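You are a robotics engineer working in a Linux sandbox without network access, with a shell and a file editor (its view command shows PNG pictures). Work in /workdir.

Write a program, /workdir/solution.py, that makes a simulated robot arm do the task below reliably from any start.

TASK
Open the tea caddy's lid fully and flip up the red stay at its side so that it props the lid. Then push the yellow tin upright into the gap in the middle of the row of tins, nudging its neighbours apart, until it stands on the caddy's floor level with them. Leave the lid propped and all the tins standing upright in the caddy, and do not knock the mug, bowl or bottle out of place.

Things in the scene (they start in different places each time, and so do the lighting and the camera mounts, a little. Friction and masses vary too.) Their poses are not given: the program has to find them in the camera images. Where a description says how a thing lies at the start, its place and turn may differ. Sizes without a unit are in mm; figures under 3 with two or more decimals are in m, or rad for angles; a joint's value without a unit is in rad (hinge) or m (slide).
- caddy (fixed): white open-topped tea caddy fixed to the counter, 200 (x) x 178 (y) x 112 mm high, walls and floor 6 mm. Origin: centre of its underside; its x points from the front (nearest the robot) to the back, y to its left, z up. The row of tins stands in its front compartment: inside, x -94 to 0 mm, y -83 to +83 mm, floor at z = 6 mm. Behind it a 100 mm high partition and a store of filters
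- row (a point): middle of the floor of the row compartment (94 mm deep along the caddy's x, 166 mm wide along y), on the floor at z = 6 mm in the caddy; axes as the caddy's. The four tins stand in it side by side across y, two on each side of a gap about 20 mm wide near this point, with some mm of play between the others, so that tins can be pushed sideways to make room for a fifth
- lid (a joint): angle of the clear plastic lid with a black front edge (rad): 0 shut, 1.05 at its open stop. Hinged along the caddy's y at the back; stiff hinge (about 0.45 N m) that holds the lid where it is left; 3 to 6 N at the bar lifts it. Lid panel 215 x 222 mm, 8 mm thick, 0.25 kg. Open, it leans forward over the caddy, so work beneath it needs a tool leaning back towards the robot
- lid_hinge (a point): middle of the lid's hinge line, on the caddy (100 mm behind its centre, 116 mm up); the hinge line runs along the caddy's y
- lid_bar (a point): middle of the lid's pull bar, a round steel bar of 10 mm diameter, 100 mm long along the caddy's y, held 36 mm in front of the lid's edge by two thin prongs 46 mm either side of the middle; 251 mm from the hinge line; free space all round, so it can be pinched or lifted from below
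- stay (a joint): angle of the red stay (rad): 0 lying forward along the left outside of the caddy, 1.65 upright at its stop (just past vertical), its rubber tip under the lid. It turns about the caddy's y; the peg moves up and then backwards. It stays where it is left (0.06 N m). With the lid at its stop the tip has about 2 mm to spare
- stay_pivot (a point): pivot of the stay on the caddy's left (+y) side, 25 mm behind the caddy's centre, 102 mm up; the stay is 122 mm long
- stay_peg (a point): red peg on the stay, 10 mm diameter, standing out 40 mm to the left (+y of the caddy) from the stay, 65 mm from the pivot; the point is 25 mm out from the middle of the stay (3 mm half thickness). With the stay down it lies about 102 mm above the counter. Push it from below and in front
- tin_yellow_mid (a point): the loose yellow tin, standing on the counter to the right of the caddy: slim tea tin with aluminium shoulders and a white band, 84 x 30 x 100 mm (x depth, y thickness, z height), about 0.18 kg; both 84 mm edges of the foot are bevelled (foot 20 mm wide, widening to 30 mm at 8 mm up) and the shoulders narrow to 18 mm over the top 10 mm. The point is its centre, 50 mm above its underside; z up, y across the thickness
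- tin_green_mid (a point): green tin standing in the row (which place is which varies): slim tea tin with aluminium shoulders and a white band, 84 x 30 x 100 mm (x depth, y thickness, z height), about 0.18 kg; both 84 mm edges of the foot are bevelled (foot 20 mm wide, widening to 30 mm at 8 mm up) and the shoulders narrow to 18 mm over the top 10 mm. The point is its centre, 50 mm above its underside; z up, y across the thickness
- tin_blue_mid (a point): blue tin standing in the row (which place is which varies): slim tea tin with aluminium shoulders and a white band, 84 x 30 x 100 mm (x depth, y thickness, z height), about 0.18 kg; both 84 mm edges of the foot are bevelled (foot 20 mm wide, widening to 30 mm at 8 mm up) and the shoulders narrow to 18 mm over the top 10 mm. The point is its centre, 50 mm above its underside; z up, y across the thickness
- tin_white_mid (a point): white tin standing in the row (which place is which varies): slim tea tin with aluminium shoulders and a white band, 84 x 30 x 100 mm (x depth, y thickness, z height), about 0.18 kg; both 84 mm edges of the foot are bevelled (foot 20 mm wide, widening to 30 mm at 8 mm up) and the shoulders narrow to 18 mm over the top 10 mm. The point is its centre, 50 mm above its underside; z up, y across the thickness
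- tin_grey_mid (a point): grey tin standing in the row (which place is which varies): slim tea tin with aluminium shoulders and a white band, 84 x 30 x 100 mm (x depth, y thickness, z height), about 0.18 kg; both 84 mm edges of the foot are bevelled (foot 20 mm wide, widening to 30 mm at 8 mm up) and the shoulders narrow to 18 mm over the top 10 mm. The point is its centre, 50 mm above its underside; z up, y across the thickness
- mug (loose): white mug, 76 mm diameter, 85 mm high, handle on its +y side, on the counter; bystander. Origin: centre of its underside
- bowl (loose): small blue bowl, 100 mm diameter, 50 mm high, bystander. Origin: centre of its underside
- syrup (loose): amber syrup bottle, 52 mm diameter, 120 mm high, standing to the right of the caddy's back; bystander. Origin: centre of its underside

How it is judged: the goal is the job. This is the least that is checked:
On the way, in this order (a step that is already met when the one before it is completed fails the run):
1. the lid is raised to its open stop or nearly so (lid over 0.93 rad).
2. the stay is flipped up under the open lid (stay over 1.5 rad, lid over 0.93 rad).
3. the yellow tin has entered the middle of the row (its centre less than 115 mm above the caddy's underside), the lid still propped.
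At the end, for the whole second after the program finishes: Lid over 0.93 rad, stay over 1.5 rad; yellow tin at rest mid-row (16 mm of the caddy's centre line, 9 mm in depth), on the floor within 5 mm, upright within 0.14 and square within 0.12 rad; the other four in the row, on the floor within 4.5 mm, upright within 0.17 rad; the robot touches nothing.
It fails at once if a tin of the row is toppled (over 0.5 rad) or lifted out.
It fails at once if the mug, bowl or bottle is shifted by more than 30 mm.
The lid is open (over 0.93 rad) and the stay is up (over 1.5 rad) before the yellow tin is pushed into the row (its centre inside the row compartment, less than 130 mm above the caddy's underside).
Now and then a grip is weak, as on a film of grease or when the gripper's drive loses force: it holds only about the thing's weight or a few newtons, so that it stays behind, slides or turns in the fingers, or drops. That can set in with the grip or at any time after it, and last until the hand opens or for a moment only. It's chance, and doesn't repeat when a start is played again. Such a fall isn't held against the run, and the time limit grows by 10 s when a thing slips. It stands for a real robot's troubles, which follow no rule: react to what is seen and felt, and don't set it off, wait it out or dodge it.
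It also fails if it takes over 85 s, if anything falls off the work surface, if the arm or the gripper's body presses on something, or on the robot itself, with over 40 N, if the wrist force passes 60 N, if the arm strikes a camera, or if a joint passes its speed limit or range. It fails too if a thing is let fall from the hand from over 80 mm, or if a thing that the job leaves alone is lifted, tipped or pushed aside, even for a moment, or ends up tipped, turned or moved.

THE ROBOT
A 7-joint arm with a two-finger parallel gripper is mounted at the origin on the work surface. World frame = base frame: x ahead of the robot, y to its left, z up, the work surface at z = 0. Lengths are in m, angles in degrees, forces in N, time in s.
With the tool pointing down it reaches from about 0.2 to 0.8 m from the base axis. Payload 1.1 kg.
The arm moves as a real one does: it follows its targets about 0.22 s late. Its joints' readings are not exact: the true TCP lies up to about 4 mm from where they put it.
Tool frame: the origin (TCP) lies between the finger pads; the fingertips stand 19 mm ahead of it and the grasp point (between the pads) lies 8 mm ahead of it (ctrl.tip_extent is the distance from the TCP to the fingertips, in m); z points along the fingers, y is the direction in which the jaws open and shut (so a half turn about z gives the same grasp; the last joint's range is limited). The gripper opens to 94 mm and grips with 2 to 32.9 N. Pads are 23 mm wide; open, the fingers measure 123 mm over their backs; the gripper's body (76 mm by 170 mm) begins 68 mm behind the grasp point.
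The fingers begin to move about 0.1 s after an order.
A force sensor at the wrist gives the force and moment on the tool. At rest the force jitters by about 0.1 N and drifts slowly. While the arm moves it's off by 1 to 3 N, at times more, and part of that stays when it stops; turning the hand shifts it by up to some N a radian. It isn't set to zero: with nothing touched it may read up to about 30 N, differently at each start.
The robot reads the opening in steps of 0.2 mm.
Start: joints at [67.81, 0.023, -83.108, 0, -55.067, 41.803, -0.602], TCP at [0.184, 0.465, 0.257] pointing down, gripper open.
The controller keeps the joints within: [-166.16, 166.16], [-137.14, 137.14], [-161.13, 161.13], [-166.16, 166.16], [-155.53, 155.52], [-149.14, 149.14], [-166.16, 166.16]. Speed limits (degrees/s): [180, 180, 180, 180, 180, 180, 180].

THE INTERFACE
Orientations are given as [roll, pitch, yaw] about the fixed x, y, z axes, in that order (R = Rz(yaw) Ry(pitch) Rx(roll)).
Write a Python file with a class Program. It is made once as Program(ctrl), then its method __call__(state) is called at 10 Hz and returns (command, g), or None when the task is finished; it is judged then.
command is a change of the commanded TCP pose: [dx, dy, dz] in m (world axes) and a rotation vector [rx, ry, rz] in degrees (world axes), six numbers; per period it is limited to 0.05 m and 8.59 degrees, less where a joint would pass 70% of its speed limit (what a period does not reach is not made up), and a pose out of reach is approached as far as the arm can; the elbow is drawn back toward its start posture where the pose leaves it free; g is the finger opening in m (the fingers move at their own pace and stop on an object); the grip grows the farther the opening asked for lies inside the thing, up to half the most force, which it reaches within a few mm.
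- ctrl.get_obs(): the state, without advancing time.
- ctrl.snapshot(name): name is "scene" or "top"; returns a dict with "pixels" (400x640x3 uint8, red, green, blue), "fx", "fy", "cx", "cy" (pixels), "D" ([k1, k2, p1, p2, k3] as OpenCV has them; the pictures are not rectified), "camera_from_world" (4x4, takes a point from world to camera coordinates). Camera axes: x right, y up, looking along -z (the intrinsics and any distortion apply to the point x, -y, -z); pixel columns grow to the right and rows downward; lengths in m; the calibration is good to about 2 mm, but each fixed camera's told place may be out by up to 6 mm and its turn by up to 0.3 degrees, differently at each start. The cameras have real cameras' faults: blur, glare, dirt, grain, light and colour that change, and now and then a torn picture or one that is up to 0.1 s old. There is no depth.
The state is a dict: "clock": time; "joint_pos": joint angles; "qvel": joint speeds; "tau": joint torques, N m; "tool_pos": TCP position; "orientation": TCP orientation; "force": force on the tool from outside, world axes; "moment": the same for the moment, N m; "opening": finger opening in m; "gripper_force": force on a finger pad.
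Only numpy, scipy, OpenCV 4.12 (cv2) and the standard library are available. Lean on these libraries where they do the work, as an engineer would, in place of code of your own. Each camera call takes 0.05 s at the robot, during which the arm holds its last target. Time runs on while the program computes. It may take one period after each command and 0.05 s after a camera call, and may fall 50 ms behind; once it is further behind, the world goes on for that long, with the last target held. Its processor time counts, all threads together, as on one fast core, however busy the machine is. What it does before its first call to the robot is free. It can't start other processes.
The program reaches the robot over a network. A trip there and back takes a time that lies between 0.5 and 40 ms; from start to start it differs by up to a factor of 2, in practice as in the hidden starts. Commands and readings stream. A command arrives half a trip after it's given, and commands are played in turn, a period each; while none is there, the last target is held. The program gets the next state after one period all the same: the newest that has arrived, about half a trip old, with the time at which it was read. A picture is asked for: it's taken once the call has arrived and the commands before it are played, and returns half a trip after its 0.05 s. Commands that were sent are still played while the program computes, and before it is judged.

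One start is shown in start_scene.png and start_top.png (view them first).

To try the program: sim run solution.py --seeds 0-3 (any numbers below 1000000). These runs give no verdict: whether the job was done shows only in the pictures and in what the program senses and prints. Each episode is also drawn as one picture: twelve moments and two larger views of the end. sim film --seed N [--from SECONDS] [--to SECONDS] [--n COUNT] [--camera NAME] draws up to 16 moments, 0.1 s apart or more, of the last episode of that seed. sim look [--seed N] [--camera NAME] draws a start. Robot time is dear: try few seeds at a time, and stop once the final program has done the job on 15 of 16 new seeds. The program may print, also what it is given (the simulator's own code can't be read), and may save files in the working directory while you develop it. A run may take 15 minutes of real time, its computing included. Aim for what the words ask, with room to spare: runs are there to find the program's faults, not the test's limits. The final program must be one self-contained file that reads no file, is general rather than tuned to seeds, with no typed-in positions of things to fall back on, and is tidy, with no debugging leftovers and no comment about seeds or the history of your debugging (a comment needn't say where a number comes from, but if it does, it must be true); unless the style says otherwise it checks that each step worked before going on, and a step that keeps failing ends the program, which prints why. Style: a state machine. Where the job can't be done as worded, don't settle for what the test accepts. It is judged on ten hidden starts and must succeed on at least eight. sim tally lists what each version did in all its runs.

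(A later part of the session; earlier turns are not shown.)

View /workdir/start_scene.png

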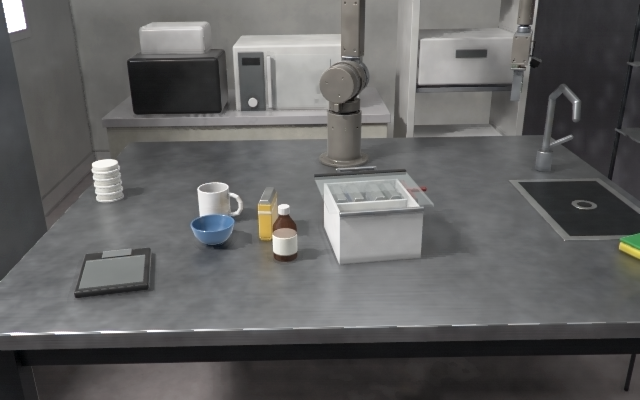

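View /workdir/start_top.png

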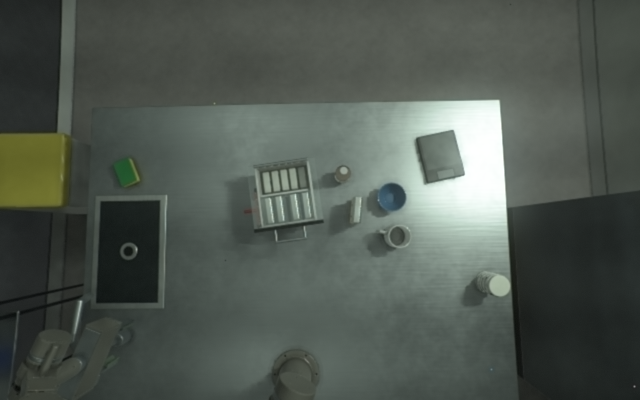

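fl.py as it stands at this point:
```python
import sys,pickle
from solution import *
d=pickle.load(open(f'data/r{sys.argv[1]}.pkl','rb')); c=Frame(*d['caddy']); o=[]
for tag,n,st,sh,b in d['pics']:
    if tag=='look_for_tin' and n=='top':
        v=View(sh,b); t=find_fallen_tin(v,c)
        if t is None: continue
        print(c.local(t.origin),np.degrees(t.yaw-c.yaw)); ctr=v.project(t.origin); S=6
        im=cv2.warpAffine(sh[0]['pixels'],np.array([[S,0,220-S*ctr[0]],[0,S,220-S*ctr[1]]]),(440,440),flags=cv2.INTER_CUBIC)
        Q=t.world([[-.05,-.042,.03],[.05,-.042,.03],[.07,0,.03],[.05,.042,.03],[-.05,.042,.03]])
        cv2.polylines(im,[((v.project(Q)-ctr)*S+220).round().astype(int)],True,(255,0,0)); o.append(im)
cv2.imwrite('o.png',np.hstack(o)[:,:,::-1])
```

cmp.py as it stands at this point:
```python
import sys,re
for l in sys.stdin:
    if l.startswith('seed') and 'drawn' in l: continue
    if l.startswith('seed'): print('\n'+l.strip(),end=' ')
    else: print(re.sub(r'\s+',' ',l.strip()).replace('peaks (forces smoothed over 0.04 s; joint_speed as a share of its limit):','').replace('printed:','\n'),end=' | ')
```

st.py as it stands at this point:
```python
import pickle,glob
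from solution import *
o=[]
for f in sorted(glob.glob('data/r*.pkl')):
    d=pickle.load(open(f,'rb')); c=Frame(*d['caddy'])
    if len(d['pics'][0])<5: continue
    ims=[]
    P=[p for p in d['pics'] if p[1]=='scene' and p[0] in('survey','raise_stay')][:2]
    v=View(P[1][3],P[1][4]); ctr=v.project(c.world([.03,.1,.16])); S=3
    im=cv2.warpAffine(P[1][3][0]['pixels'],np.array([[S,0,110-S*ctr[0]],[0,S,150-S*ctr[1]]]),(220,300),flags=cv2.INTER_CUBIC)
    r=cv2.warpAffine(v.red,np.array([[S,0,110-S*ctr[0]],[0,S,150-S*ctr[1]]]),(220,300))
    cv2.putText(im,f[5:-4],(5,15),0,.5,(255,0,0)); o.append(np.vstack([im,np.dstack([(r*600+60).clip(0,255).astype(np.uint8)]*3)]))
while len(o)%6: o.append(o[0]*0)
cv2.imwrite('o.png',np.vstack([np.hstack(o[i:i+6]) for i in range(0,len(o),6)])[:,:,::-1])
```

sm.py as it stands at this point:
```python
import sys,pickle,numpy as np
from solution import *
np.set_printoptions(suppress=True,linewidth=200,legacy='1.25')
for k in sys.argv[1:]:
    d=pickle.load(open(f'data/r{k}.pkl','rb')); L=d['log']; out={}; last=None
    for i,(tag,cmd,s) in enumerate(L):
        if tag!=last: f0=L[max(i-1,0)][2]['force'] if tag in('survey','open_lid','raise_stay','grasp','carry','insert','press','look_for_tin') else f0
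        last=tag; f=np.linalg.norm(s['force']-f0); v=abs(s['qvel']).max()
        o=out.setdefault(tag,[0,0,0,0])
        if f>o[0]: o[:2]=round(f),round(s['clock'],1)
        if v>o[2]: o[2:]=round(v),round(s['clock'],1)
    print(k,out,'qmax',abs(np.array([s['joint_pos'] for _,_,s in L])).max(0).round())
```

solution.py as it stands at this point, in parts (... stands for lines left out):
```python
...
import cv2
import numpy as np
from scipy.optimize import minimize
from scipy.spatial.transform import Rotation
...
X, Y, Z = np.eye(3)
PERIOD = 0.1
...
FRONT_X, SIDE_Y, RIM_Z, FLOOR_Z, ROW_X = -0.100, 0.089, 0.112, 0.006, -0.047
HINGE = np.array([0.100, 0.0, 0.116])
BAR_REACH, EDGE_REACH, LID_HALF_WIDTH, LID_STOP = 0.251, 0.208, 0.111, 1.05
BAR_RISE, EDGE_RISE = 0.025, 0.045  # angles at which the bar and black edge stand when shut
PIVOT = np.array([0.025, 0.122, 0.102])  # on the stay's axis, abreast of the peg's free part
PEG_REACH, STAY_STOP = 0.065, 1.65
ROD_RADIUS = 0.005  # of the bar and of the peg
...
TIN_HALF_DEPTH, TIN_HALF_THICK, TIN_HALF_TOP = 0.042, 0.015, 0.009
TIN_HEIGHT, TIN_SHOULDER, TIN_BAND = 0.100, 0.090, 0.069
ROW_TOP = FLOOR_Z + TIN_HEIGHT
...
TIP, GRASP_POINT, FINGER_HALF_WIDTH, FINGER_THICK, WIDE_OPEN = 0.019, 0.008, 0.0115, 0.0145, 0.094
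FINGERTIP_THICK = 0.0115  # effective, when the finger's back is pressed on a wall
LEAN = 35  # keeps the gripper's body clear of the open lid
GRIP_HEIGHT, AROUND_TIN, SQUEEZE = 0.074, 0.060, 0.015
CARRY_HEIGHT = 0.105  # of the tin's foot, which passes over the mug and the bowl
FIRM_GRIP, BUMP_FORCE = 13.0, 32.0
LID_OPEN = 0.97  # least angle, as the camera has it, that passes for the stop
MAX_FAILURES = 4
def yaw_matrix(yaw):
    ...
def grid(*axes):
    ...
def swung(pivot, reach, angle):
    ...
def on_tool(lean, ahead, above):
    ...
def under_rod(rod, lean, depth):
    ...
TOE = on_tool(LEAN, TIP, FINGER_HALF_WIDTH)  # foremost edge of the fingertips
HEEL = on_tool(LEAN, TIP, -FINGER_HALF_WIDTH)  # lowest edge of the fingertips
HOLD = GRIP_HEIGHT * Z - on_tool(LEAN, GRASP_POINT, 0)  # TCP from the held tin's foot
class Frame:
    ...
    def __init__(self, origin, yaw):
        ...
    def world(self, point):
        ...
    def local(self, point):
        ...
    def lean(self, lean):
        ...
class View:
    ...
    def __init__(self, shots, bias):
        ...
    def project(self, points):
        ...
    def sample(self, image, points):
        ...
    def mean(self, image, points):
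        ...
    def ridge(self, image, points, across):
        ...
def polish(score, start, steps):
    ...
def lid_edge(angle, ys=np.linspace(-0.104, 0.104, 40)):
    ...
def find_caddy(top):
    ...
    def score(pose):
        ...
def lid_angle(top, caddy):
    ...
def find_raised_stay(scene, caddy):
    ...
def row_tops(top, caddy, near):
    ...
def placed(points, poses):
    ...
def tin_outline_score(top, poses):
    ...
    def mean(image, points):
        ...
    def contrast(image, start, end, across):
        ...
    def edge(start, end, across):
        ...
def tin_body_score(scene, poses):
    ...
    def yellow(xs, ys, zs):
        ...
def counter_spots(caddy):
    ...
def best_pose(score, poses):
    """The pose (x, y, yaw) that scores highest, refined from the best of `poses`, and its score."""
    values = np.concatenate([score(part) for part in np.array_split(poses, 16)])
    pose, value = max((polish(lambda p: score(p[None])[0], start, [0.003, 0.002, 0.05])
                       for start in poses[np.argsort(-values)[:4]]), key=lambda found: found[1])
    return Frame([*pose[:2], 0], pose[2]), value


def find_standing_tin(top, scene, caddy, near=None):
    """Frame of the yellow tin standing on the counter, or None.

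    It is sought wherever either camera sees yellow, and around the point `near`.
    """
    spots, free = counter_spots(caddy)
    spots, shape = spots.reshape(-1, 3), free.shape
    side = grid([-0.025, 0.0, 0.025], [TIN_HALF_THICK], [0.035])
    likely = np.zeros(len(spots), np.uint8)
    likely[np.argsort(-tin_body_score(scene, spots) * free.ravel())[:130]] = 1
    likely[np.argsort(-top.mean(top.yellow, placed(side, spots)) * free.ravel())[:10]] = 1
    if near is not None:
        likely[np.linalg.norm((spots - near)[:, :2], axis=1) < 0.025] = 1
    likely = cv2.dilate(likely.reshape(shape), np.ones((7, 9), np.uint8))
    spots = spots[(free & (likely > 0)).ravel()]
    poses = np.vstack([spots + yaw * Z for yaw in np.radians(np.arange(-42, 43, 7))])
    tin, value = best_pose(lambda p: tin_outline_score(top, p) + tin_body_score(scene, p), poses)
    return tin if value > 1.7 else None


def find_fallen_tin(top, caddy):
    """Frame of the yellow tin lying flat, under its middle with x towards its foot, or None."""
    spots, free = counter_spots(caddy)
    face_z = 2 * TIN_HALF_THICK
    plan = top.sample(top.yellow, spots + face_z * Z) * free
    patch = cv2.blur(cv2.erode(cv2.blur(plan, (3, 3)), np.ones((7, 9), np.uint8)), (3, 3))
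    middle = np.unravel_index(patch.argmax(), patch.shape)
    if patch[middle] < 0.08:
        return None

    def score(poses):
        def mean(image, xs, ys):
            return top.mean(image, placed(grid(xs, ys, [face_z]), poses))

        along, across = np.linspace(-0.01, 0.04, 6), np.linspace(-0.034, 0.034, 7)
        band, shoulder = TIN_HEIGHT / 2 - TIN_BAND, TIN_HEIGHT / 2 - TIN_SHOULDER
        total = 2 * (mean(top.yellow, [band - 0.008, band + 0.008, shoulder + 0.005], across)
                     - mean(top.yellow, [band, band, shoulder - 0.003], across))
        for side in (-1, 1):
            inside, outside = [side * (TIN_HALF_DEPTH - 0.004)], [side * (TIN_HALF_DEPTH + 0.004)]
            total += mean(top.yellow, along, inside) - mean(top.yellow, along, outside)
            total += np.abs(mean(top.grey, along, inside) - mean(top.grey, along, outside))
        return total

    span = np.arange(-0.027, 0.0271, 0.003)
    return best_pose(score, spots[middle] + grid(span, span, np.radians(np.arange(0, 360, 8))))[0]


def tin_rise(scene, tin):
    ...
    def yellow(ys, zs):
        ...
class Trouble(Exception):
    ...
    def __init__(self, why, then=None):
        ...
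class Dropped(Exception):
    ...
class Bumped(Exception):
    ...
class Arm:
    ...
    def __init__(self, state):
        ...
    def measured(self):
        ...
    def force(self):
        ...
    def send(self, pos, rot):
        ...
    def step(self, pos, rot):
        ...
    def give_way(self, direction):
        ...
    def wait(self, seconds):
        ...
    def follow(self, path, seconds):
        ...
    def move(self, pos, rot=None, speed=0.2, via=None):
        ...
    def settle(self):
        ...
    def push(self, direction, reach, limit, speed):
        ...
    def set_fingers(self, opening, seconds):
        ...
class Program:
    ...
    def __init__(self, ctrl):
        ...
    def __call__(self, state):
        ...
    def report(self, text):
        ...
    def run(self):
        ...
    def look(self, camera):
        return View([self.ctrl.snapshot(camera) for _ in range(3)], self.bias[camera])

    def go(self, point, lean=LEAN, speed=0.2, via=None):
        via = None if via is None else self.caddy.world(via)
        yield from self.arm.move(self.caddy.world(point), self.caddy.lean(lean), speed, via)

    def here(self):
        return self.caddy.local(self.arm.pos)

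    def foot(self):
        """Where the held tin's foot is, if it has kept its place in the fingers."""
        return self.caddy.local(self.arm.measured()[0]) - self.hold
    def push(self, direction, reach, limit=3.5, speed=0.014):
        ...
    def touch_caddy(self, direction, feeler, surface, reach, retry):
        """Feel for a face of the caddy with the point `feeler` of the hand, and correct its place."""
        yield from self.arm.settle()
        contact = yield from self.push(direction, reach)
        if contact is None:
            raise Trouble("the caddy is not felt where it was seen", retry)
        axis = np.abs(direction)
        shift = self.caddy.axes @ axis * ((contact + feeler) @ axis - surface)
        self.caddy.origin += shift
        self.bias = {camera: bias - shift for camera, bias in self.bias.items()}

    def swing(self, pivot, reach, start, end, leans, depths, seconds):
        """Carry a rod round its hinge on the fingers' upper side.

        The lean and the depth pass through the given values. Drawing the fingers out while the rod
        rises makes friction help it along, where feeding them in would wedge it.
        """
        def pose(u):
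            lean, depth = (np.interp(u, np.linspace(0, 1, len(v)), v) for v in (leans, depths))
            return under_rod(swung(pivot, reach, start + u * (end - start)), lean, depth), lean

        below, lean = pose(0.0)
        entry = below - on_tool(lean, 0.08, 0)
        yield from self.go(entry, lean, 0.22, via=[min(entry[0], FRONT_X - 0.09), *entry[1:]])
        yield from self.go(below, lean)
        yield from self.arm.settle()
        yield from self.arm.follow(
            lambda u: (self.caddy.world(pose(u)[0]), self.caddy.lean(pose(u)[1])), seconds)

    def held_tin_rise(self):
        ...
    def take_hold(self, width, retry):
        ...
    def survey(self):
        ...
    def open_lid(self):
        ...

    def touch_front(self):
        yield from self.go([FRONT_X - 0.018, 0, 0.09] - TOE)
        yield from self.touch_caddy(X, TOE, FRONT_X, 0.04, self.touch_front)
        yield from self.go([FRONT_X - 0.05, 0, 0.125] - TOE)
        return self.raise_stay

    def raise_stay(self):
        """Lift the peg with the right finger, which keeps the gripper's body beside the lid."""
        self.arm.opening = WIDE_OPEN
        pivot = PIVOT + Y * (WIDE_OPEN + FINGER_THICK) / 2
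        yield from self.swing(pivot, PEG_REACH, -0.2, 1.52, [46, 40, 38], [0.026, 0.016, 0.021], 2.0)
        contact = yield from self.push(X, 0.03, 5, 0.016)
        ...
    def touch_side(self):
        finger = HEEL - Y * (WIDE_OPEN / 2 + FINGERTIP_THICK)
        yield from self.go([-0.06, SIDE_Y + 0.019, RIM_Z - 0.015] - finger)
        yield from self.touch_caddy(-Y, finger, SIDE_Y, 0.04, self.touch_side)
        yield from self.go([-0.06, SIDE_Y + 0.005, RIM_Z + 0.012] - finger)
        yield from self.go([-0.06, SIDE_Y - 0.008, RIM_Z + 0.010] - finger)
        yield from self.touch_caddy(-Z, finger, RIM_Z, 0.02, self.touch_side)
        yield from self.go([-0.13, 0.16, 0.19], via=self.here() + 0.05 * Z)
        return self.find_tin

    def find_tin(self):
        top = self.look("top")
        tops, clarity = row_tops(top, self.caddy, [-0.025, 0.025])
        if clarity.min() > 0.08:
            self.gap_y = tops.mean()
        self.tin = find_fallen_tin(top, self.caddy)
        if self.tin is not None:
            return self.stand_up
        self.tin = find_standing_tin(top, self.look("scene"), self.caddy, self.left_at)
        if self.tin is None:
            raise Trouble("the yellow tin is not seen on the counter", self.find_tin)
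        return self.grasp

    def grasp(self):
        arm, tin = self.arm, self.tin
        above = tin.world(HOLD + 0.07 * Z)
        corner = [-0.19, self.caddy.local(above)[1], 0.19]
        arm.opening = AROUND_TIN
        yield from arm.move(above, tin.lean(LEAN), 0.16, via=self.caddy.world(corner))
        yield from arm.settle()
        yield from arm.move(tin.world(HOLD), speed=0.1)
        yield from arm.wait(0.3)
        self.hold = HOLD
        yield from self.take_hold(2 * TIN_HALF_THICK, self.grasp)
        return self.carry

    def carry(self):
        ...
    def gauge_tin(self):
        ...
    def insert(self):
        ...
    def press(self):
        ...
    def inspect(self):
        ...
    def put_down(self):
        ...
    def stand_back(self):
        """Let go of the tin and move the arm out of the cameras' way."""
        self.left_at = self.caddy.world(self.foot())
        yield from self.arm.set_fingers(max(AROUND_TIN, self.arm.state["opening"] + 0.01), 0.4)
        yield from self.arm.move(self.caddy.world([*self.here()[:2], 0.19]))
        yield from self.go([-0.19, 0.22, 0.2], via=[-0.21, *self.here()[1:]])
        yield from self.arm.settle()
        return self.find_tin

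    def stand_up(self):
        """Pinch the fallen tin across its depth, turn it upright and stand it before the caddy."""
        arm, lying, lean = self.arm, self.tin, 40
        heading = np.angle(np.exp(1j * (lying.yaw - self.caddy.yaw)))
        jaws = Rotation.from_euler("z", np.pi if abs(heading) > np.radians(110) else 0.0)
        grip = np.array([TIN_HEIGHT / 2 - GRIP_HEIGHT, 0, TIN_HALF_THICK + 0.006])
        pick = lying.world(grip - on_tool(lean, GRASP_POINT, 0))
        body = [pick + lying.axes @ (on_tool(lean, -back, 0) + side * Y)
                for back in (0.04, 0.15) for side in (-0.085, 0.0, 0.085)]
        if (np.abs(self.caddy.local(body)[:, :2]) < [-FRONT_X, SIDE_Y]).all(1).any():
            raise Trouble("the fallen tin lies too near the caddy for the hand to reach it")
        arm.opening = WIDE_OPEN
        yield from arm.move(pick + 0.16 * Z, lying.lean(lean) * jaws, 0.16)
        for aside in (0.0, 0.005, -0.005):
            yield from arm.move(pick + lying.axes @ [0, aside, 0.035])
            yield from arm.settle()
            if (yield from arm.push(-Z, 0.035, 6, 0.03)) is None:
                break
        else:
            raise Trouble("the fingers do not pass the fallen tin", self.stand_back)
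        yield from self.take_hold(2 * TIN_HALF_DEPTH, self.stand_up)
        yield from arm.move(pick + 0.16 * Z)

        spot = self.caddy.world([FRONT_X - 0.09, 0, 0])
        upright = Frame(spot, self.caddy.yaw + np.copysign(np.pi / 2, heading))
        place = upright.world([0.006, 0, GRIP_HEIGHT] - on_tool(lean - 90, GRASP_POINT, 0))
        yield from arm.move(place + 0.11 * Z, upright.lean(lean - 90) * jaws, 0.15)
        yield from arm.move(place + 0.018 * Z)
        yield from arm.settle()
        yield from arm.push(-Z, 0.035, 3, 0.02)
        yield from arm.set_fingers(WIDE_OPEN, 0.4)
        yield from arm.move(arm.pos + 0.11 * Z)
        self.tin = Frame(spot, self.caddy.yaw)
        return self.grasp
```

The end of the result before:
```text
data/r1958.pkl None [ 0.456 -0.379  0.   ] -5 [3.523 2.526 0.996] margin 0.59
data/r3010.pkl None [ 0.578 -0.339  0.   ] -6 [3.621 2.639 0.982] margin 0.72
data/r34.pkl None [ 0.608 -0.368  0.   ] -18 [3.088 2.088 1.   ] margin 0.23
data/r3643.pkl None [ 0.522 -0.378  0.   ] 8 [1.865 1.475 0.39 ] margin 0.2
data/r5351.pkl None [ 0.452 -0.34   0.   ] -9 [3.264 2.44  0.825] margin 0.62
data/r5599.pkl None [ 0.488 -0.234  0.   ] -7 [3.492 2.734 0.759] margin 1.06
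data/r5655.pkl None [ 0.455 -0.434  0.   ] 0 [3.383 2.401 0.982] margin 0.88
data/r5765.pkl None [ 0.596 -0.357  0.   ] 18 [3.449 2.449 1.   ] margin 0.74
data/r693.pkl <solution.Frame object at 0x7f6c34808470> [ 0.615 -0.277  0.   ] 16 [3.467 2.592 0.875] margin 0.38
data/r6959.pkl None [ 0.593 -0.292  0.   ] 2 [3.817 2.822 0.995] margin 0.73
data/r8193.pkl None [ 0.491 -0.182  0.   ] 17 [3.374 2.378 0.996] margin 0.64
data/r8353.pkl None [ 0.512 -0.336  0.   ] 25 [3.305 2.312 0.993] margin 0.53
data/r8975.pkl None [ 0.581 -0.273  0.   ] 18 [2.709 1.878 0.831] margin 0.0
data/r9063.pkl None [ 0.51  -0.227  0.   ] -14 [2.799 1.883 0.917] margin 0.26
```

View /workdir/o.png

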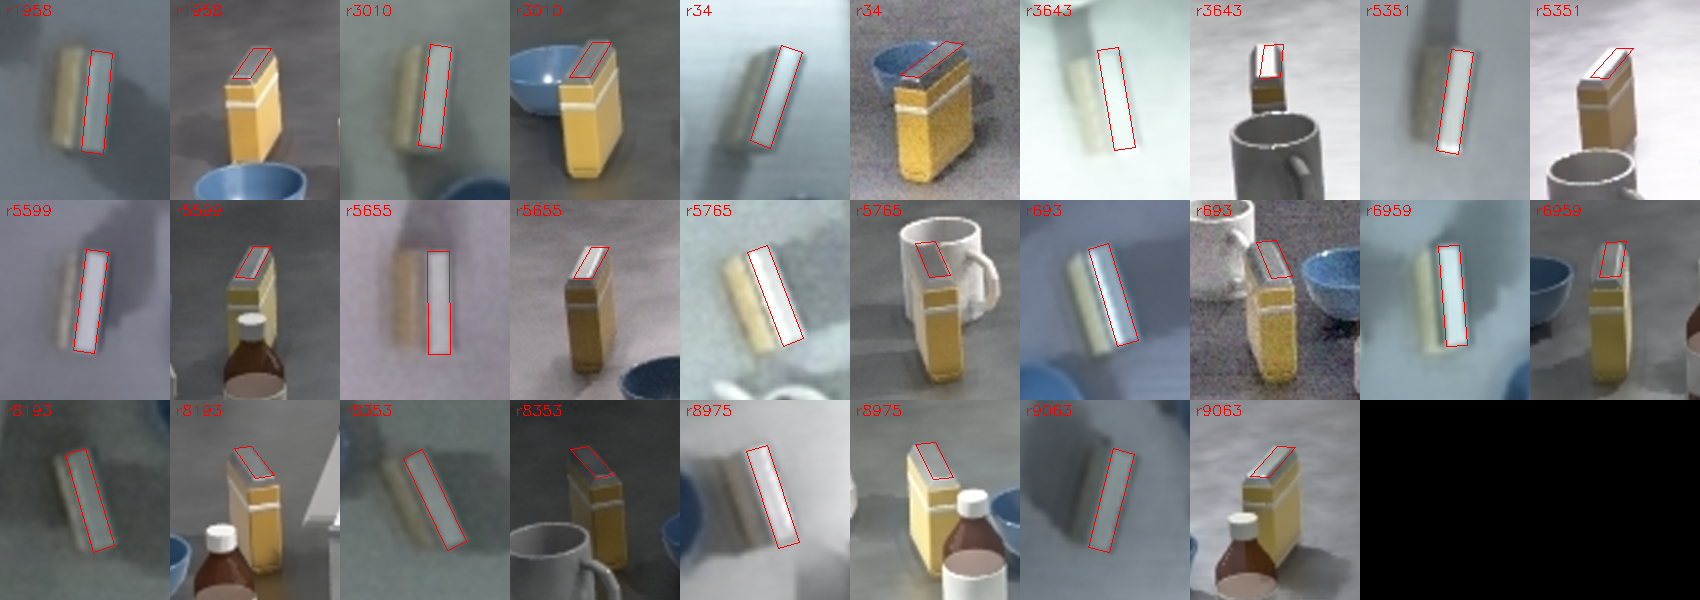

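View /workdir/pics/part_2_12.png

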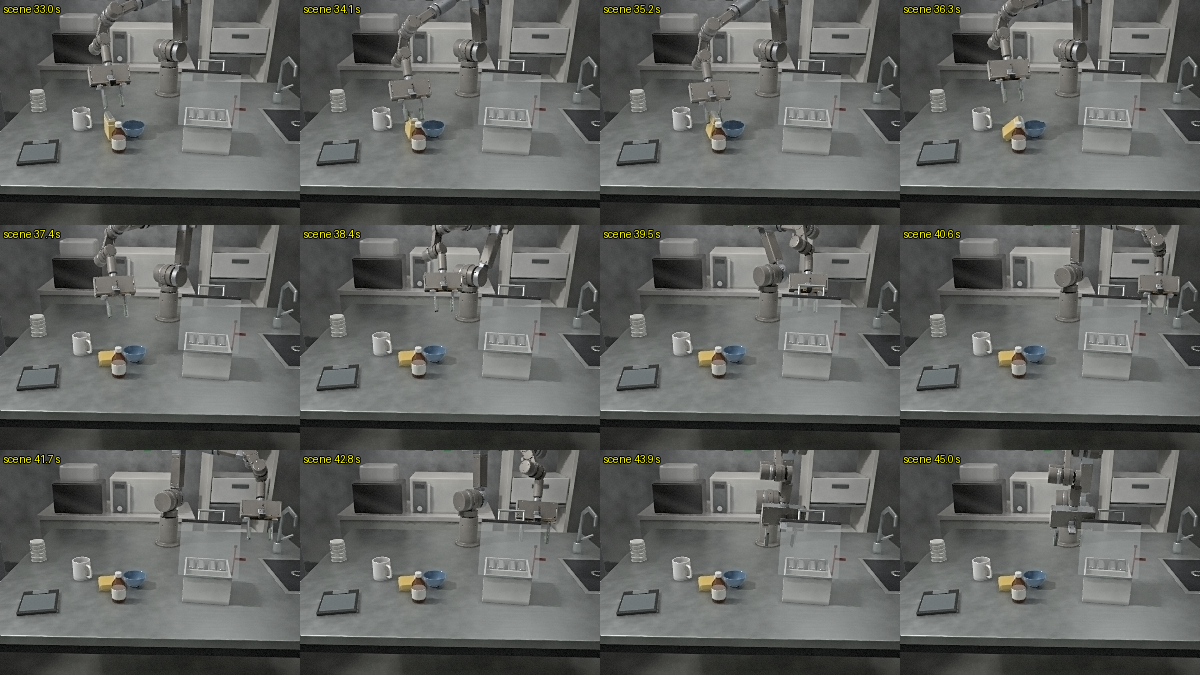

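```bash
cd /workdir; python3 - <<'E'
s=open('solution.py').read()
def rep(a,b):
    global s
    assert a in s,a
    s=s.replace(a,b)
rep("+ tin_body_score(scene, p), poses)","+ 2 * tin_body_score(scene, p), poses)")
rep("value > 1.7 else","value > 1.8 else")
rep("np.argsort(-values)[:4]","np.argsort(-values)[:5]")
rep('''        yield from arm.move(pick + 0.16 * Z, lying.lean(lean) * jaws, 0.16)
''','''        yield from self.approach(pick + 0.16 * Z, lying.lean(lean) * jaws)
''')
rep('''        above = tin.world(HOLD + 0.07 * Z)
        corner = [-0.19, self.caddy.local(above)[1], 0.19]
        arm.opening = AROUND_TIN
        yield from arm.move(above, tin.lean(LEAN), 0.16, via=self.caddy.world(corner))
''','''        arm.opening = AROUND_TIN
        yield from self.approach(tin.world(HOLD + 0.07 * Z), tin.lean(LEAN))
''')
rep('''    def here(self):''','''    def approach(self, pos, rot):
        """Go to a world pose by way of the free space in front of the caddy."""
        corner = [-0.21, self.caddy.local(pos)[1], 0.19]
        yield from self.arm.move(pos, rot, 0.17, via=self.caddy.world(corner))

    def here(self):''')
rep('''        yield from arm.move(place + 0.11 * Z, upright.lean(lean - 90) * jaws, 0.15)''','''        yield from self.approach(place + 0.11 * Z, upright.lean(lean - 90) * jaws)''')
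rep("    if patch[middle] < 0.08:","    print('patch',patch[middle],cv2.blur(plan,(3,3)).max())\n    if patch[middle] < 0.08:")
open('solution.py','w').write(s)
E
python3 tv6.py; python3 fl.py 693;  python3 fl.py 8975
```

```text
patch 0.04947076 0.17764643
data/r1958.pkl None [ 0.456 -0.379  0.   ] -5 [4.521 2.524 0.998] margin 0.59
patch 0.041964207 0.13312683
data/r3010.pkl None [ 0.578 -0.339  0.   ] -6 [4.604 2.637 0.983] margin 0.68
patch 0.019897044 0.07632979
data/r34.pkl None [ 0.608 -0.368  0.   ] -18 [4.088 2.088 1.   ] margin 0.33
patch 0.010218619 0.07080749
data/r3643.pkl None [ 0.522 -0.383  0.   ] 10 [2.304 1.398 0.453] margin 0.13
patch 0.04301552 0.08713053
data/r5351.pkl None [ 0.452 -0.342  0.   ] -10 [4.097 2.36  0.868] margin 0.54
patch 0.070287354 0.08838654
data/r5599.pkl None [ 0.488 -0.234  0.   ] -7 [4.255 2.712 0.772] margin 1.1
patch 0.040779788 0.16883434
data/r5655.pkl None [ 0.455 -0.434  0.   ] 0 [4.366 2.404 0.981] margin 0.92
patch 0.025188487 0.17089744
data/r5765.pkl None [ 0.596 -0.357  0.   ] 19 [4.451 2.451 1.   ] margin 0.74
patch 0.121258825 0.19409591
data/r693.pkl <solution.Frame object at 0x7f298ee6f3b0> [ 0.614 -0.277  0.   ] 16 [4.355 2.576 0.89 ] margin 0.33
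patch 0.042546358 0.14393342
data/r6959.pkl None [ 0.593 -0.292  0.   ] 2 [4.813 2.817 0.998] margin 0.85
patch 0.008879074 0.072664745
data/r8193.pkl None [ 0.491 -0.182  0.   ] 17 [4.37  2.374 0.998] margin 0.64
patch 0.015373039 0.097026296
data/r8353.pkl None [ 0.512 -0.336  0.   ] 25 [4.3   2.312 0.994] margin 0.63
patch 0.012710379 0.076403126
data/r8975.pkl None [ 0.581 -0.273  0.   ] 17 [3.584 1.844 0.87 ] margin 0.0
patch 0.032481954 0.07369878
data/r9063.pkl None [ 0.51  -0.227  0.   ] -14 [3.717 1.884 0.917] margin 0.3
patch 0.33719918 0.37462878
[-0.1962834  -0.13075164 -0.00123117] 265.11948937049215
patch 0.33734795 0.37560865
[-0.20109316 -0.13031938 -0.00123117] 266.0039759915261
patch 0.2846043 0.32980514
[ 0.01985344 -0.38865341 -0.00129517] 198.53104976516124
```

```bash
cd /workdir; cat > tv7.py <<'E'
import pickle,glob
import solution as S
from solution import *
np.set_printoptions(suppress=True,precision=3,legacy='1.25')
src=open('solution.py').read().replace("patch[middle] < 0.08","False").replace("    print('patch',patch[middle],cv2.blur(plan,(3,3)).max())\n","").replace("8))))[0]","8))))+(patch[middle],)")
G={}; exec(src,G)
for f in sorted(glob.glob('data/r*.pkl')):
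    d=pickle.load(open(f,'rb')); P=d['pics']; c=Frame(*d['caddy'])
    if len(P[0])<5: continue
    for p in P:
        if p[1]=='top' and p[0] in('survey','look_for_tin'):
            t,v,pa=G['find_fallen_tin'](View(p[3],p[4]),c); print(f,p[0],t.origin,round(float(v),2),round(float(pa),2))
d=pickle.load(open('data/r8975.pkl','rb')); P=d['pics']; c=Frame(*d['caddy']); a,b=P[:2]
tb=find_caddy(View(a[3],0)).origin-c.origin; r=[p for p in P if p[:2]==('raise_stay','scene')]; sb=tb+find_raised_stay(View(r[0][3],tb),c)
top,sc=View(a[3],tb),View(b[3],sb); ys=np.arange(-.285,-.24,.002); p=np.c_[.581+(ys+.273)*-.3,ys,0*ys+.31]
print(np.c_[ys,tin_outline_score(top,p),tin_body_score(sc,p)])
E
python3 tv7.py
```

```text
data/r1958.pkl survey [ 0.461 -0.366  0.   ] 0.43 0.05
data/r3010.pkl survey [ 0.587 -0.224  0.   ] 0.63 0.04
data/r34.pkl survey [ 0.777 -0.386  0.   ] 0.6 0.02
data/r3643.pkl survey [ 0.336 -0.635  0.   ] 0.35 0.01
data/r3643.pkl survey [ 0.736 -0.183  0.   ] 0.26 0.01
data/r3643.pkl survey [ 0.735 -0.18   0.   ] 0.26 0.02
data/r3643.pkl survey [ 0.737 -0.183  0.   ] 0.27 0.02
data/r5351.pkl survey [ 0.671 -0.34   0.   ] 0.6 0.04
data/r5599.pkl survey [0.279 0.211 0.   ] 0.04 0.07
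data/r5655.pkl survey [ 0.446 -0.403  0.   ] 0.35 0.04
data/r5765.pkl survey [ 0.593 -0.319  0.   ] 0.51 0.03
data/r693.pkl survey [0.317 0.248 0.   ] 0.11 0.12
data/r693.pkl look_for_tin [ 0.446 -0.058  0.   ] 0.87 0.34
data/r693.pkl look_for_tin [ 0.441 -0.057  0.   ] 0.89 0.34
data/r6959.pkl survey [ 0.585 -0.261  0.   ] 0.67 0.04
data/r8193.pkl survey [ 0.477 -0.126  0.   ] 0.6 0.01
data/r8353.pkl survey [ 0.519 -0.31   0.   ] 0.43 0.02
data/r8975.pkl survey [ 0.47  -0.686  0.   ] 1.19 0.01
data/r8975.pkl look_for_tin [ 0.585 -0.264  0.   ] 0.74 0.28
data/r9063.pkl survey [ 0.281 -0.574  0.   ] 0.36 0.03
[[-0.285  1.039  0.816]
 [-0.283  1.202  0.822]
 [-0.281  1.286  0.815]
 [-0.279  1.35   0.819]
 [-0.277  1.476  0.854]
 [-0.275  1.738  0.872]
 [-0.273  1.863  0.833]
 [-0.271  1.897  0.647]
 [-0.269  1.718  0.485]
 [-0.267  1.546  0.415]
 [-0.265  1.298  0.372]
 [-0.263  1.215  0.317]
 [-0.261  1.353  0.293]
 [-0.259  1.505  0.31 ]
 [-0.257  1.604  0.273]
 [-0.255  1.656  0.239]
 [-0.253  1.785  0.169]
 [-0.251  1.789  0.089]
 [-0.249  1.614  0.041]
 [-0.247  1.408  0.021]
 [-0.245  1.32   0.003]
 [-0.243  1.226  0.   ]
 [-0.241  1.188  0.   ]]
```

```bash
cd /workdir; python3 - <<'E'
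s=open('solution.py').read()
def rep(a,b):
    global s
    assert a in s,a
    s=s.replace(a,b)
rep("    print('patch',patch[middle],cv2.blur(plan,(3,3)).max())\n","")
rep("    return best_pose(score, spots[middle] + grid(span, span, np.radians(np.arange(0, 360, 8))))[0]\n",
"    tin, value = best_pose(score, spots[middle] + grid(span, span, np.radians(np.arange(0, 360, 8))))\n    return tin if value > 0.4 else None\n")
rep("        self.tin = find_fallen_tin(top, self.caddy)\n","        self.tin = None if self.left_at is None else find_fallen_tin(top, self.caddy)\n")
open('solution.py','w').write(s)
E
mk(){ (cat solution.py devtail.py; echo "TAG,DELAY,LEN,OPEN=$2"; cat inject.py) > $1; }
mk d1.py "'carry',0.0,0.9,0.034"; mk d2.py "'gauge_tin',1.2,0.4,0.034"
(cat solution.py devtail.py; tail -7 d4.py) > d5.py; tail -8 d5.py
sim run d1.py --seeds 11 | python3 cmp.py; sim run d2.py --seeds 12 | python3 cmp.py; sim run d5.py --seeds 14 | python3 cmp.py
```

```text
        return r
_Q=Program
class Program(_Q):
    once=False
    def insert(self):
        if not self.once:
            self.once=True; self.hold=self.hold-0.011*X
        return (yield from super().insert())

seed 11: stopped at 28.67 s: the program stopped with an error, or used up its computing time (28.67 s)  {'wrist_N': 19.12, 'joint_speed': 0.43} | 
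 | Traceback (most recent call last): | File "/workdir/d1.py", line 810, in __call__ | r=super().__call__(state) | File "/workdir/d1.py", line 797, in __call__ | r=super().__call__(state) | File "/workdir/d1.py", line 468, in __call__ | return next(self.machine, None) | File "/workdir/d1.py", line 478, in run | state = yield from state() | ^^^^^^^^^^^^^^^^^^ | TypeError: 'method' object is not iterable | 0.0 s survey | 0.1 s open_lid | push [0.9 0. 0.5] [-27.1 0.4 327.6] | lid 1.05 | 11.4 s touch_front | push [1. 0. 0.] [-114.1 0.3 99.6] | 15.1 s raise_stay | push [1. 0. 0.] [ 19.4 176.4 155.2] | stay [ 0. -1. 0.] | 21.5 s touch_side | push [-0. -1. -0.] [-61.2 150.8 120.3] | push [-0. -0. -1.] [-61.3 139.8 135.1] | 28.1 s find_tin | tops [-24.5 24. ] [0.64 0.59] | fit 2.29 | 1 run | 
seed 12: stopped at 27.85 s: the program stopped with an error, or used up its computing time (27.85 s)  {'wrist_N': 21.45, 'joint_speed': 0.54} | 
 | Traceback (most recent call last): | File "/workdir/d2.py", line 810, in __call__ | r=super().__call__(state) | File "/workdir/d2.py", line 797, in __call__ | r=super().__call__(state) | File "/workdir/d2.py", line 468, in __call__ | return next(self.machine, None) | File "/workdir/d2.py", line 478, in run | state = yield from state() | ^^^^^^^^^^^^^^^^^^ | TypeError: 'method' object is not iterable | 0.0 s survey | 0.1 s open_lid | push [0.9 0. 0.5] [-32.3 0.3 324.7] | lid 1.04 | 10.6 s touch_front | push [1. 0. 0.] [-121.2 0.3 99.5] | 13.8 s raise_stay | push [1. 0. 0.] [ 20.2 176.2 153.7] | stay [ 0. 1. -8.] | 20.3 s touch_side | push [-0. -1. -0.] [-61.4 145.5 120.3] | push [-0. -0. -1.] [-61.3 139.9 135.5] | 27.3 s find_tin | tops [-25.5 22.5] [0.94 0.95] | fit 3.53 | 1 run | 
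seed 14: stopped at 28.53 s: the program stopped with an error, or used up its computing time (28.53 s)  {'wrist_N': 16.33, 'joint_speed': 0.52} | 
 | Traceback (most recent call last): | File "/workdir/d5.py", line 797, in __call__ | r=super().__call__(state) | File "/workdir/d5.py", line 468, in __call__ | return next(self.machine, None) | File "/workdir/d5.py", line 478, in run | state = yield from state() | ^^^^^^^^^^^^^^^^^^ | TypeError: 'method' object is not iterable | 0.0 s survey | 0.1 s open_lid | push [0.9 0. 0.5] [-30.8 0.4 325.5] | lid 1.04 | 11.1 s touch_front | push [1. 0. 0.] [-119. 0.5 98.9] | 14.6 s raise_stay | push [1. 0. 0.] [ 19.5 176.5 155. ] | stay [ 0. -2. 0.] | 21.0 s touch_side | push [-0. -1. -0.] [-61.1 143.5 120.2] | push [-0. -0. -1.] [-61. 139.9 135.2] | 28.0 s find_tin | tops [-24.5 25.5] [0.78 0.76] | fit 4.09 | 1 run |
```

```bash
cd /workdir; python3 - <<'E'
s=open('solution.py').read()
def rep(a,b):
    global s
    assert a in s,a
    s=s.replace(a,b)
rep("        yield from self.arm.settle()\n        return self.find_tin\n","        return self.find_tin\n")
rep("    def find_tin(self):\n","    def find_tin(self):\n        yield from self.arm.wait(0.3)\n")
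open('solution.py','w').write(s)
E
python3 -c "
import solution,inspect
print([n for n,f in vars(solution.Program).items() if callable(f) and not inspect.isgeneratorfunction(f)])"
mk(){ (cat solution.py devtail.py; echo "TAG,DELAY,LEN,OPEN=$2"; cat inject.py) > $1; }
mk d1.py "'carry',0.0,0.9,0.034"; mk d2.py "'gauge_tin',1.2,0.4,0.034"
(cat solution.py devtail.py; tail -7 d4.py) > d5.py
sim run d1.py --seeds 11 > out.txt; python3 cmp.py < out.txt; grep -q Traceback out.txt || { sim run d2.py --seeds 12 | python3 cmp.py; sim run d5.py --seeds 14 | python3 cmp.py; }
```

```text
['__init__', '__call__', 'report', 'look', 'here', 'foot', 'held_tin_rise']

seed 11: ran (89.7 s, 2.24 s of it while the program computed)  {'wrist_N': 19.12, 'joint_speed': 0.67} | 
 | 0.0 s survey | 0.1 s open_lid | push [0.9 0. 0.5] [-27.1 0.4 327.6] | lid 1.05 | 11.4 s touch_front | push [1. 0. 0.] [-114.1 0.3 99.6] | 15.1 s raise_stay | push [1. 0. 0.] [ 19.4 176.4 155.2] | stay [ 0. -1. 0.] | 21.5 s touch_side | push [-0. -1. -0.] [-61.2 150.8 120.3] | push [-0. -0. -1.] [-61.3 139.8 135.1] | 28.1 s find_tin | tops [-24.5 24. ] [0.61 0.58] | fit 2.23 | 28.4 s grasp | 36.7 s carry | gap -0.2 open 0.029949 F 16.4 tin [ 0.029 -0.396 -0.001] bias [-6.8 -2.1 -1. ] [-6.8 -3.1 -1. ] | 37.9 s the tin slipped out of the fingers; going on with stand_back | 37.9 s stand_back | 42.8 s find_tin | tops [-24.5 24. ] [0.64 0.59] | fit 2.41 | 43.1 s grasp | 51.7 s carry | gap -0.2 open 0.029949 F 16.5 tin [ 0.029 -0.394 -0.001] bias [-6.8 -2.1 -1. ] [-6.8 -3.1 -1. ] | 52.4 s the tin slipped out of the fingers; going on with stand_back | 52.4 s stand_back | 57.5 s find_tin | tops [-24.5 24. ] [0.61 0.56] | fit 2.35 | 57.8 s grasp | 66.4 s carry | gap -0.2 open 0.029949 F 16.4 tin [ 0.015 -0.397 -0.001] bias [-6.8 -2.1 -1. ] [-6.8 -3.1 -1. ] | 71.4 s gauge_tin | push [1. 0. 0.] [-149.1 -3.6 120.8] | y -0.5 | tin_rise 4 | 75.4 s insert | push [-0. -0. -1.] None | y -1.5 | tin_rise 3 | 81.4 s press | file 3643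 | push [-0. -0. -1.] [-46. -2.8 127.9] | 86.1 s inspect | tops [-60.5 -31. 2. 32. 61. ] [0.55 0.57 0.61 0.63 0.57] | lid 1.05 | stay [0. 0. 0.] | 87.8 s done | file 3643 | 1 run | 
seed 12: ran (70.79 s, 1.43 s of it while the program computed)  {'wrist_N': 21.45, 'joint_speed': 0.54} | 
 | 0.0 s survey | 0.1 s open_lid | push [0.9 0. 0.5] [-32.3 0.3 324.7] | lid 1.04 | 10.6 s touch_front | push [1. 0. 0.] [-121.2 0.3 99.5] | 13.8 s raise_stay | push [1. 0. 0.] [ 20.2 176.2 153.7] | stay [ 0. 1. -8.] | 20.3 s touch_side | push [-0. -1. -0.] [-61.4 145.5 120.3] | push [-0. -0. -1.] [-61.3 139.9 135.5] | 27.3 s find_tin | tops [-25.5 22.5] [0.93 0.94] | fit 3.55 | 27.6 s grasp | 35.6 s carry | gap -1.5 open 0.029949 F 16.4 tin [ 0.013 -0.386 -0.001] bias [ 1.1 1.8 -1.3] [ 1.1 2.8 -9.3] | 40.5 s gauge_tin | 42.4 s the tin slipped out of the fingers; going on with stand_back | 42.4 s stand_back | 44.9 s find_tin | tops [-25.5 22.5] [0.94 0.95] | fit 2.89 | 45.2 s grasp | 50.6 s carry | gap -1.5 open 0.029949 F 16.4 tin [-0.154 0.003 -0.001] bias [ 1.1 1.8 -1.3] [ 1.1 2.8 -9.3] | 52.2 s gauge_tin | push [1. 0. 0.] [-146. 0.2 120.7] | y 2.0 | tin_rise 2 | 56.5 s insert | push [-0. -0. -1.] None | y 2.0 | tin_rise 2 | 62.5 s press | push [-0. -0. -1.] [-46.9 -0.6 127.9] | 67.2 s inspect | tops [-65.5 -36. -6. 24.5 60.5] [0.9 0.87 0.94 1.05 1.04] | lid 1.04 | stay [0. 0. 0.] | 68.9 s done | file 8975 | 1 run | 
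seed 14: ran (81.03 s, 1.61 s of it while the program computed)  {'wrist_N': 20.62, 'joint_speed': 0.52} | 
 | 0.0 s survey | 0.1 s open_lid | push [0.9 0. 0.5] [-30.7 0.4 325.6] | lid 1.04 | 11.3 s touch_front | push [1. 0. 0.] [-119. 0.5 98.9] | 14.7 s raise_stay | push [1. 0. 0.] [ 19.5 176.5 155. ] | stay [ 0. -2. 1.] | 21.1 s touch_side | push [-0. -1. -0.] [-61.1 143.5 120.2] | push [-0. -0. -1.] [-61. 140. 135.2] | 28.2 s find_tin | tops [-24.5 25.5] [0.78 0.77] | fit 4.15 | 28.5 s grasp | 35.9 s carry | gap 0.5 open 0.029949 F 16.3 tin [-0.088 -0.393 -0.001] bias [-1.8 3.7 -1. ] [-1.8 1.7 -0. ] | 40.2 s gauge_tin | push [1. 0. 0.] [-144.6 0.6 120.4] | y -0.5 | tin_rise 1 | 44.6 s insert | push [-0. -0. -1.] [-54.7 0.1 187.8] | y -2.5 | tin_rise 1 | 47.9 s the tin does not enter the gap; going on with put_down | 47.9 s put_down | push [-0. -0. -1.] [-176.3 0.3 83.3] | 52.9 s stand_back | 55.4 s find_tin | tops [-24.5 25.5] [0.78 0.78] | fit 2.38 | 55.7 s grasp | 61.0 s carry | gap 0.5 open 0.03015 F 16.3 tin [-0.18 0.004 -0.001] bias [-1.8 3.7 -1. ] [-1.8 1.7 -0. ] | 62.5 s gauge_tin | push [1. 0. 0.] [-146.2 0.7 120.2] | y -1.5 | tin_rise 0 | 66.8 s insert | push [-0. -0. -1.] None | y -2.5 | tin_rise 0 | 72.8 s press | push [-0. -0. -1.] [-45.6 0.9 128.8] | 77.5 s inspect | tops [-61.5 -30. 0.5 32. 62. ] [0.75 0.79 0.84 0.9 0.89] | lid 1.04 | stay [ 0. 0. -1.] | 79.2 s done | file 34 | 1 run |
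```

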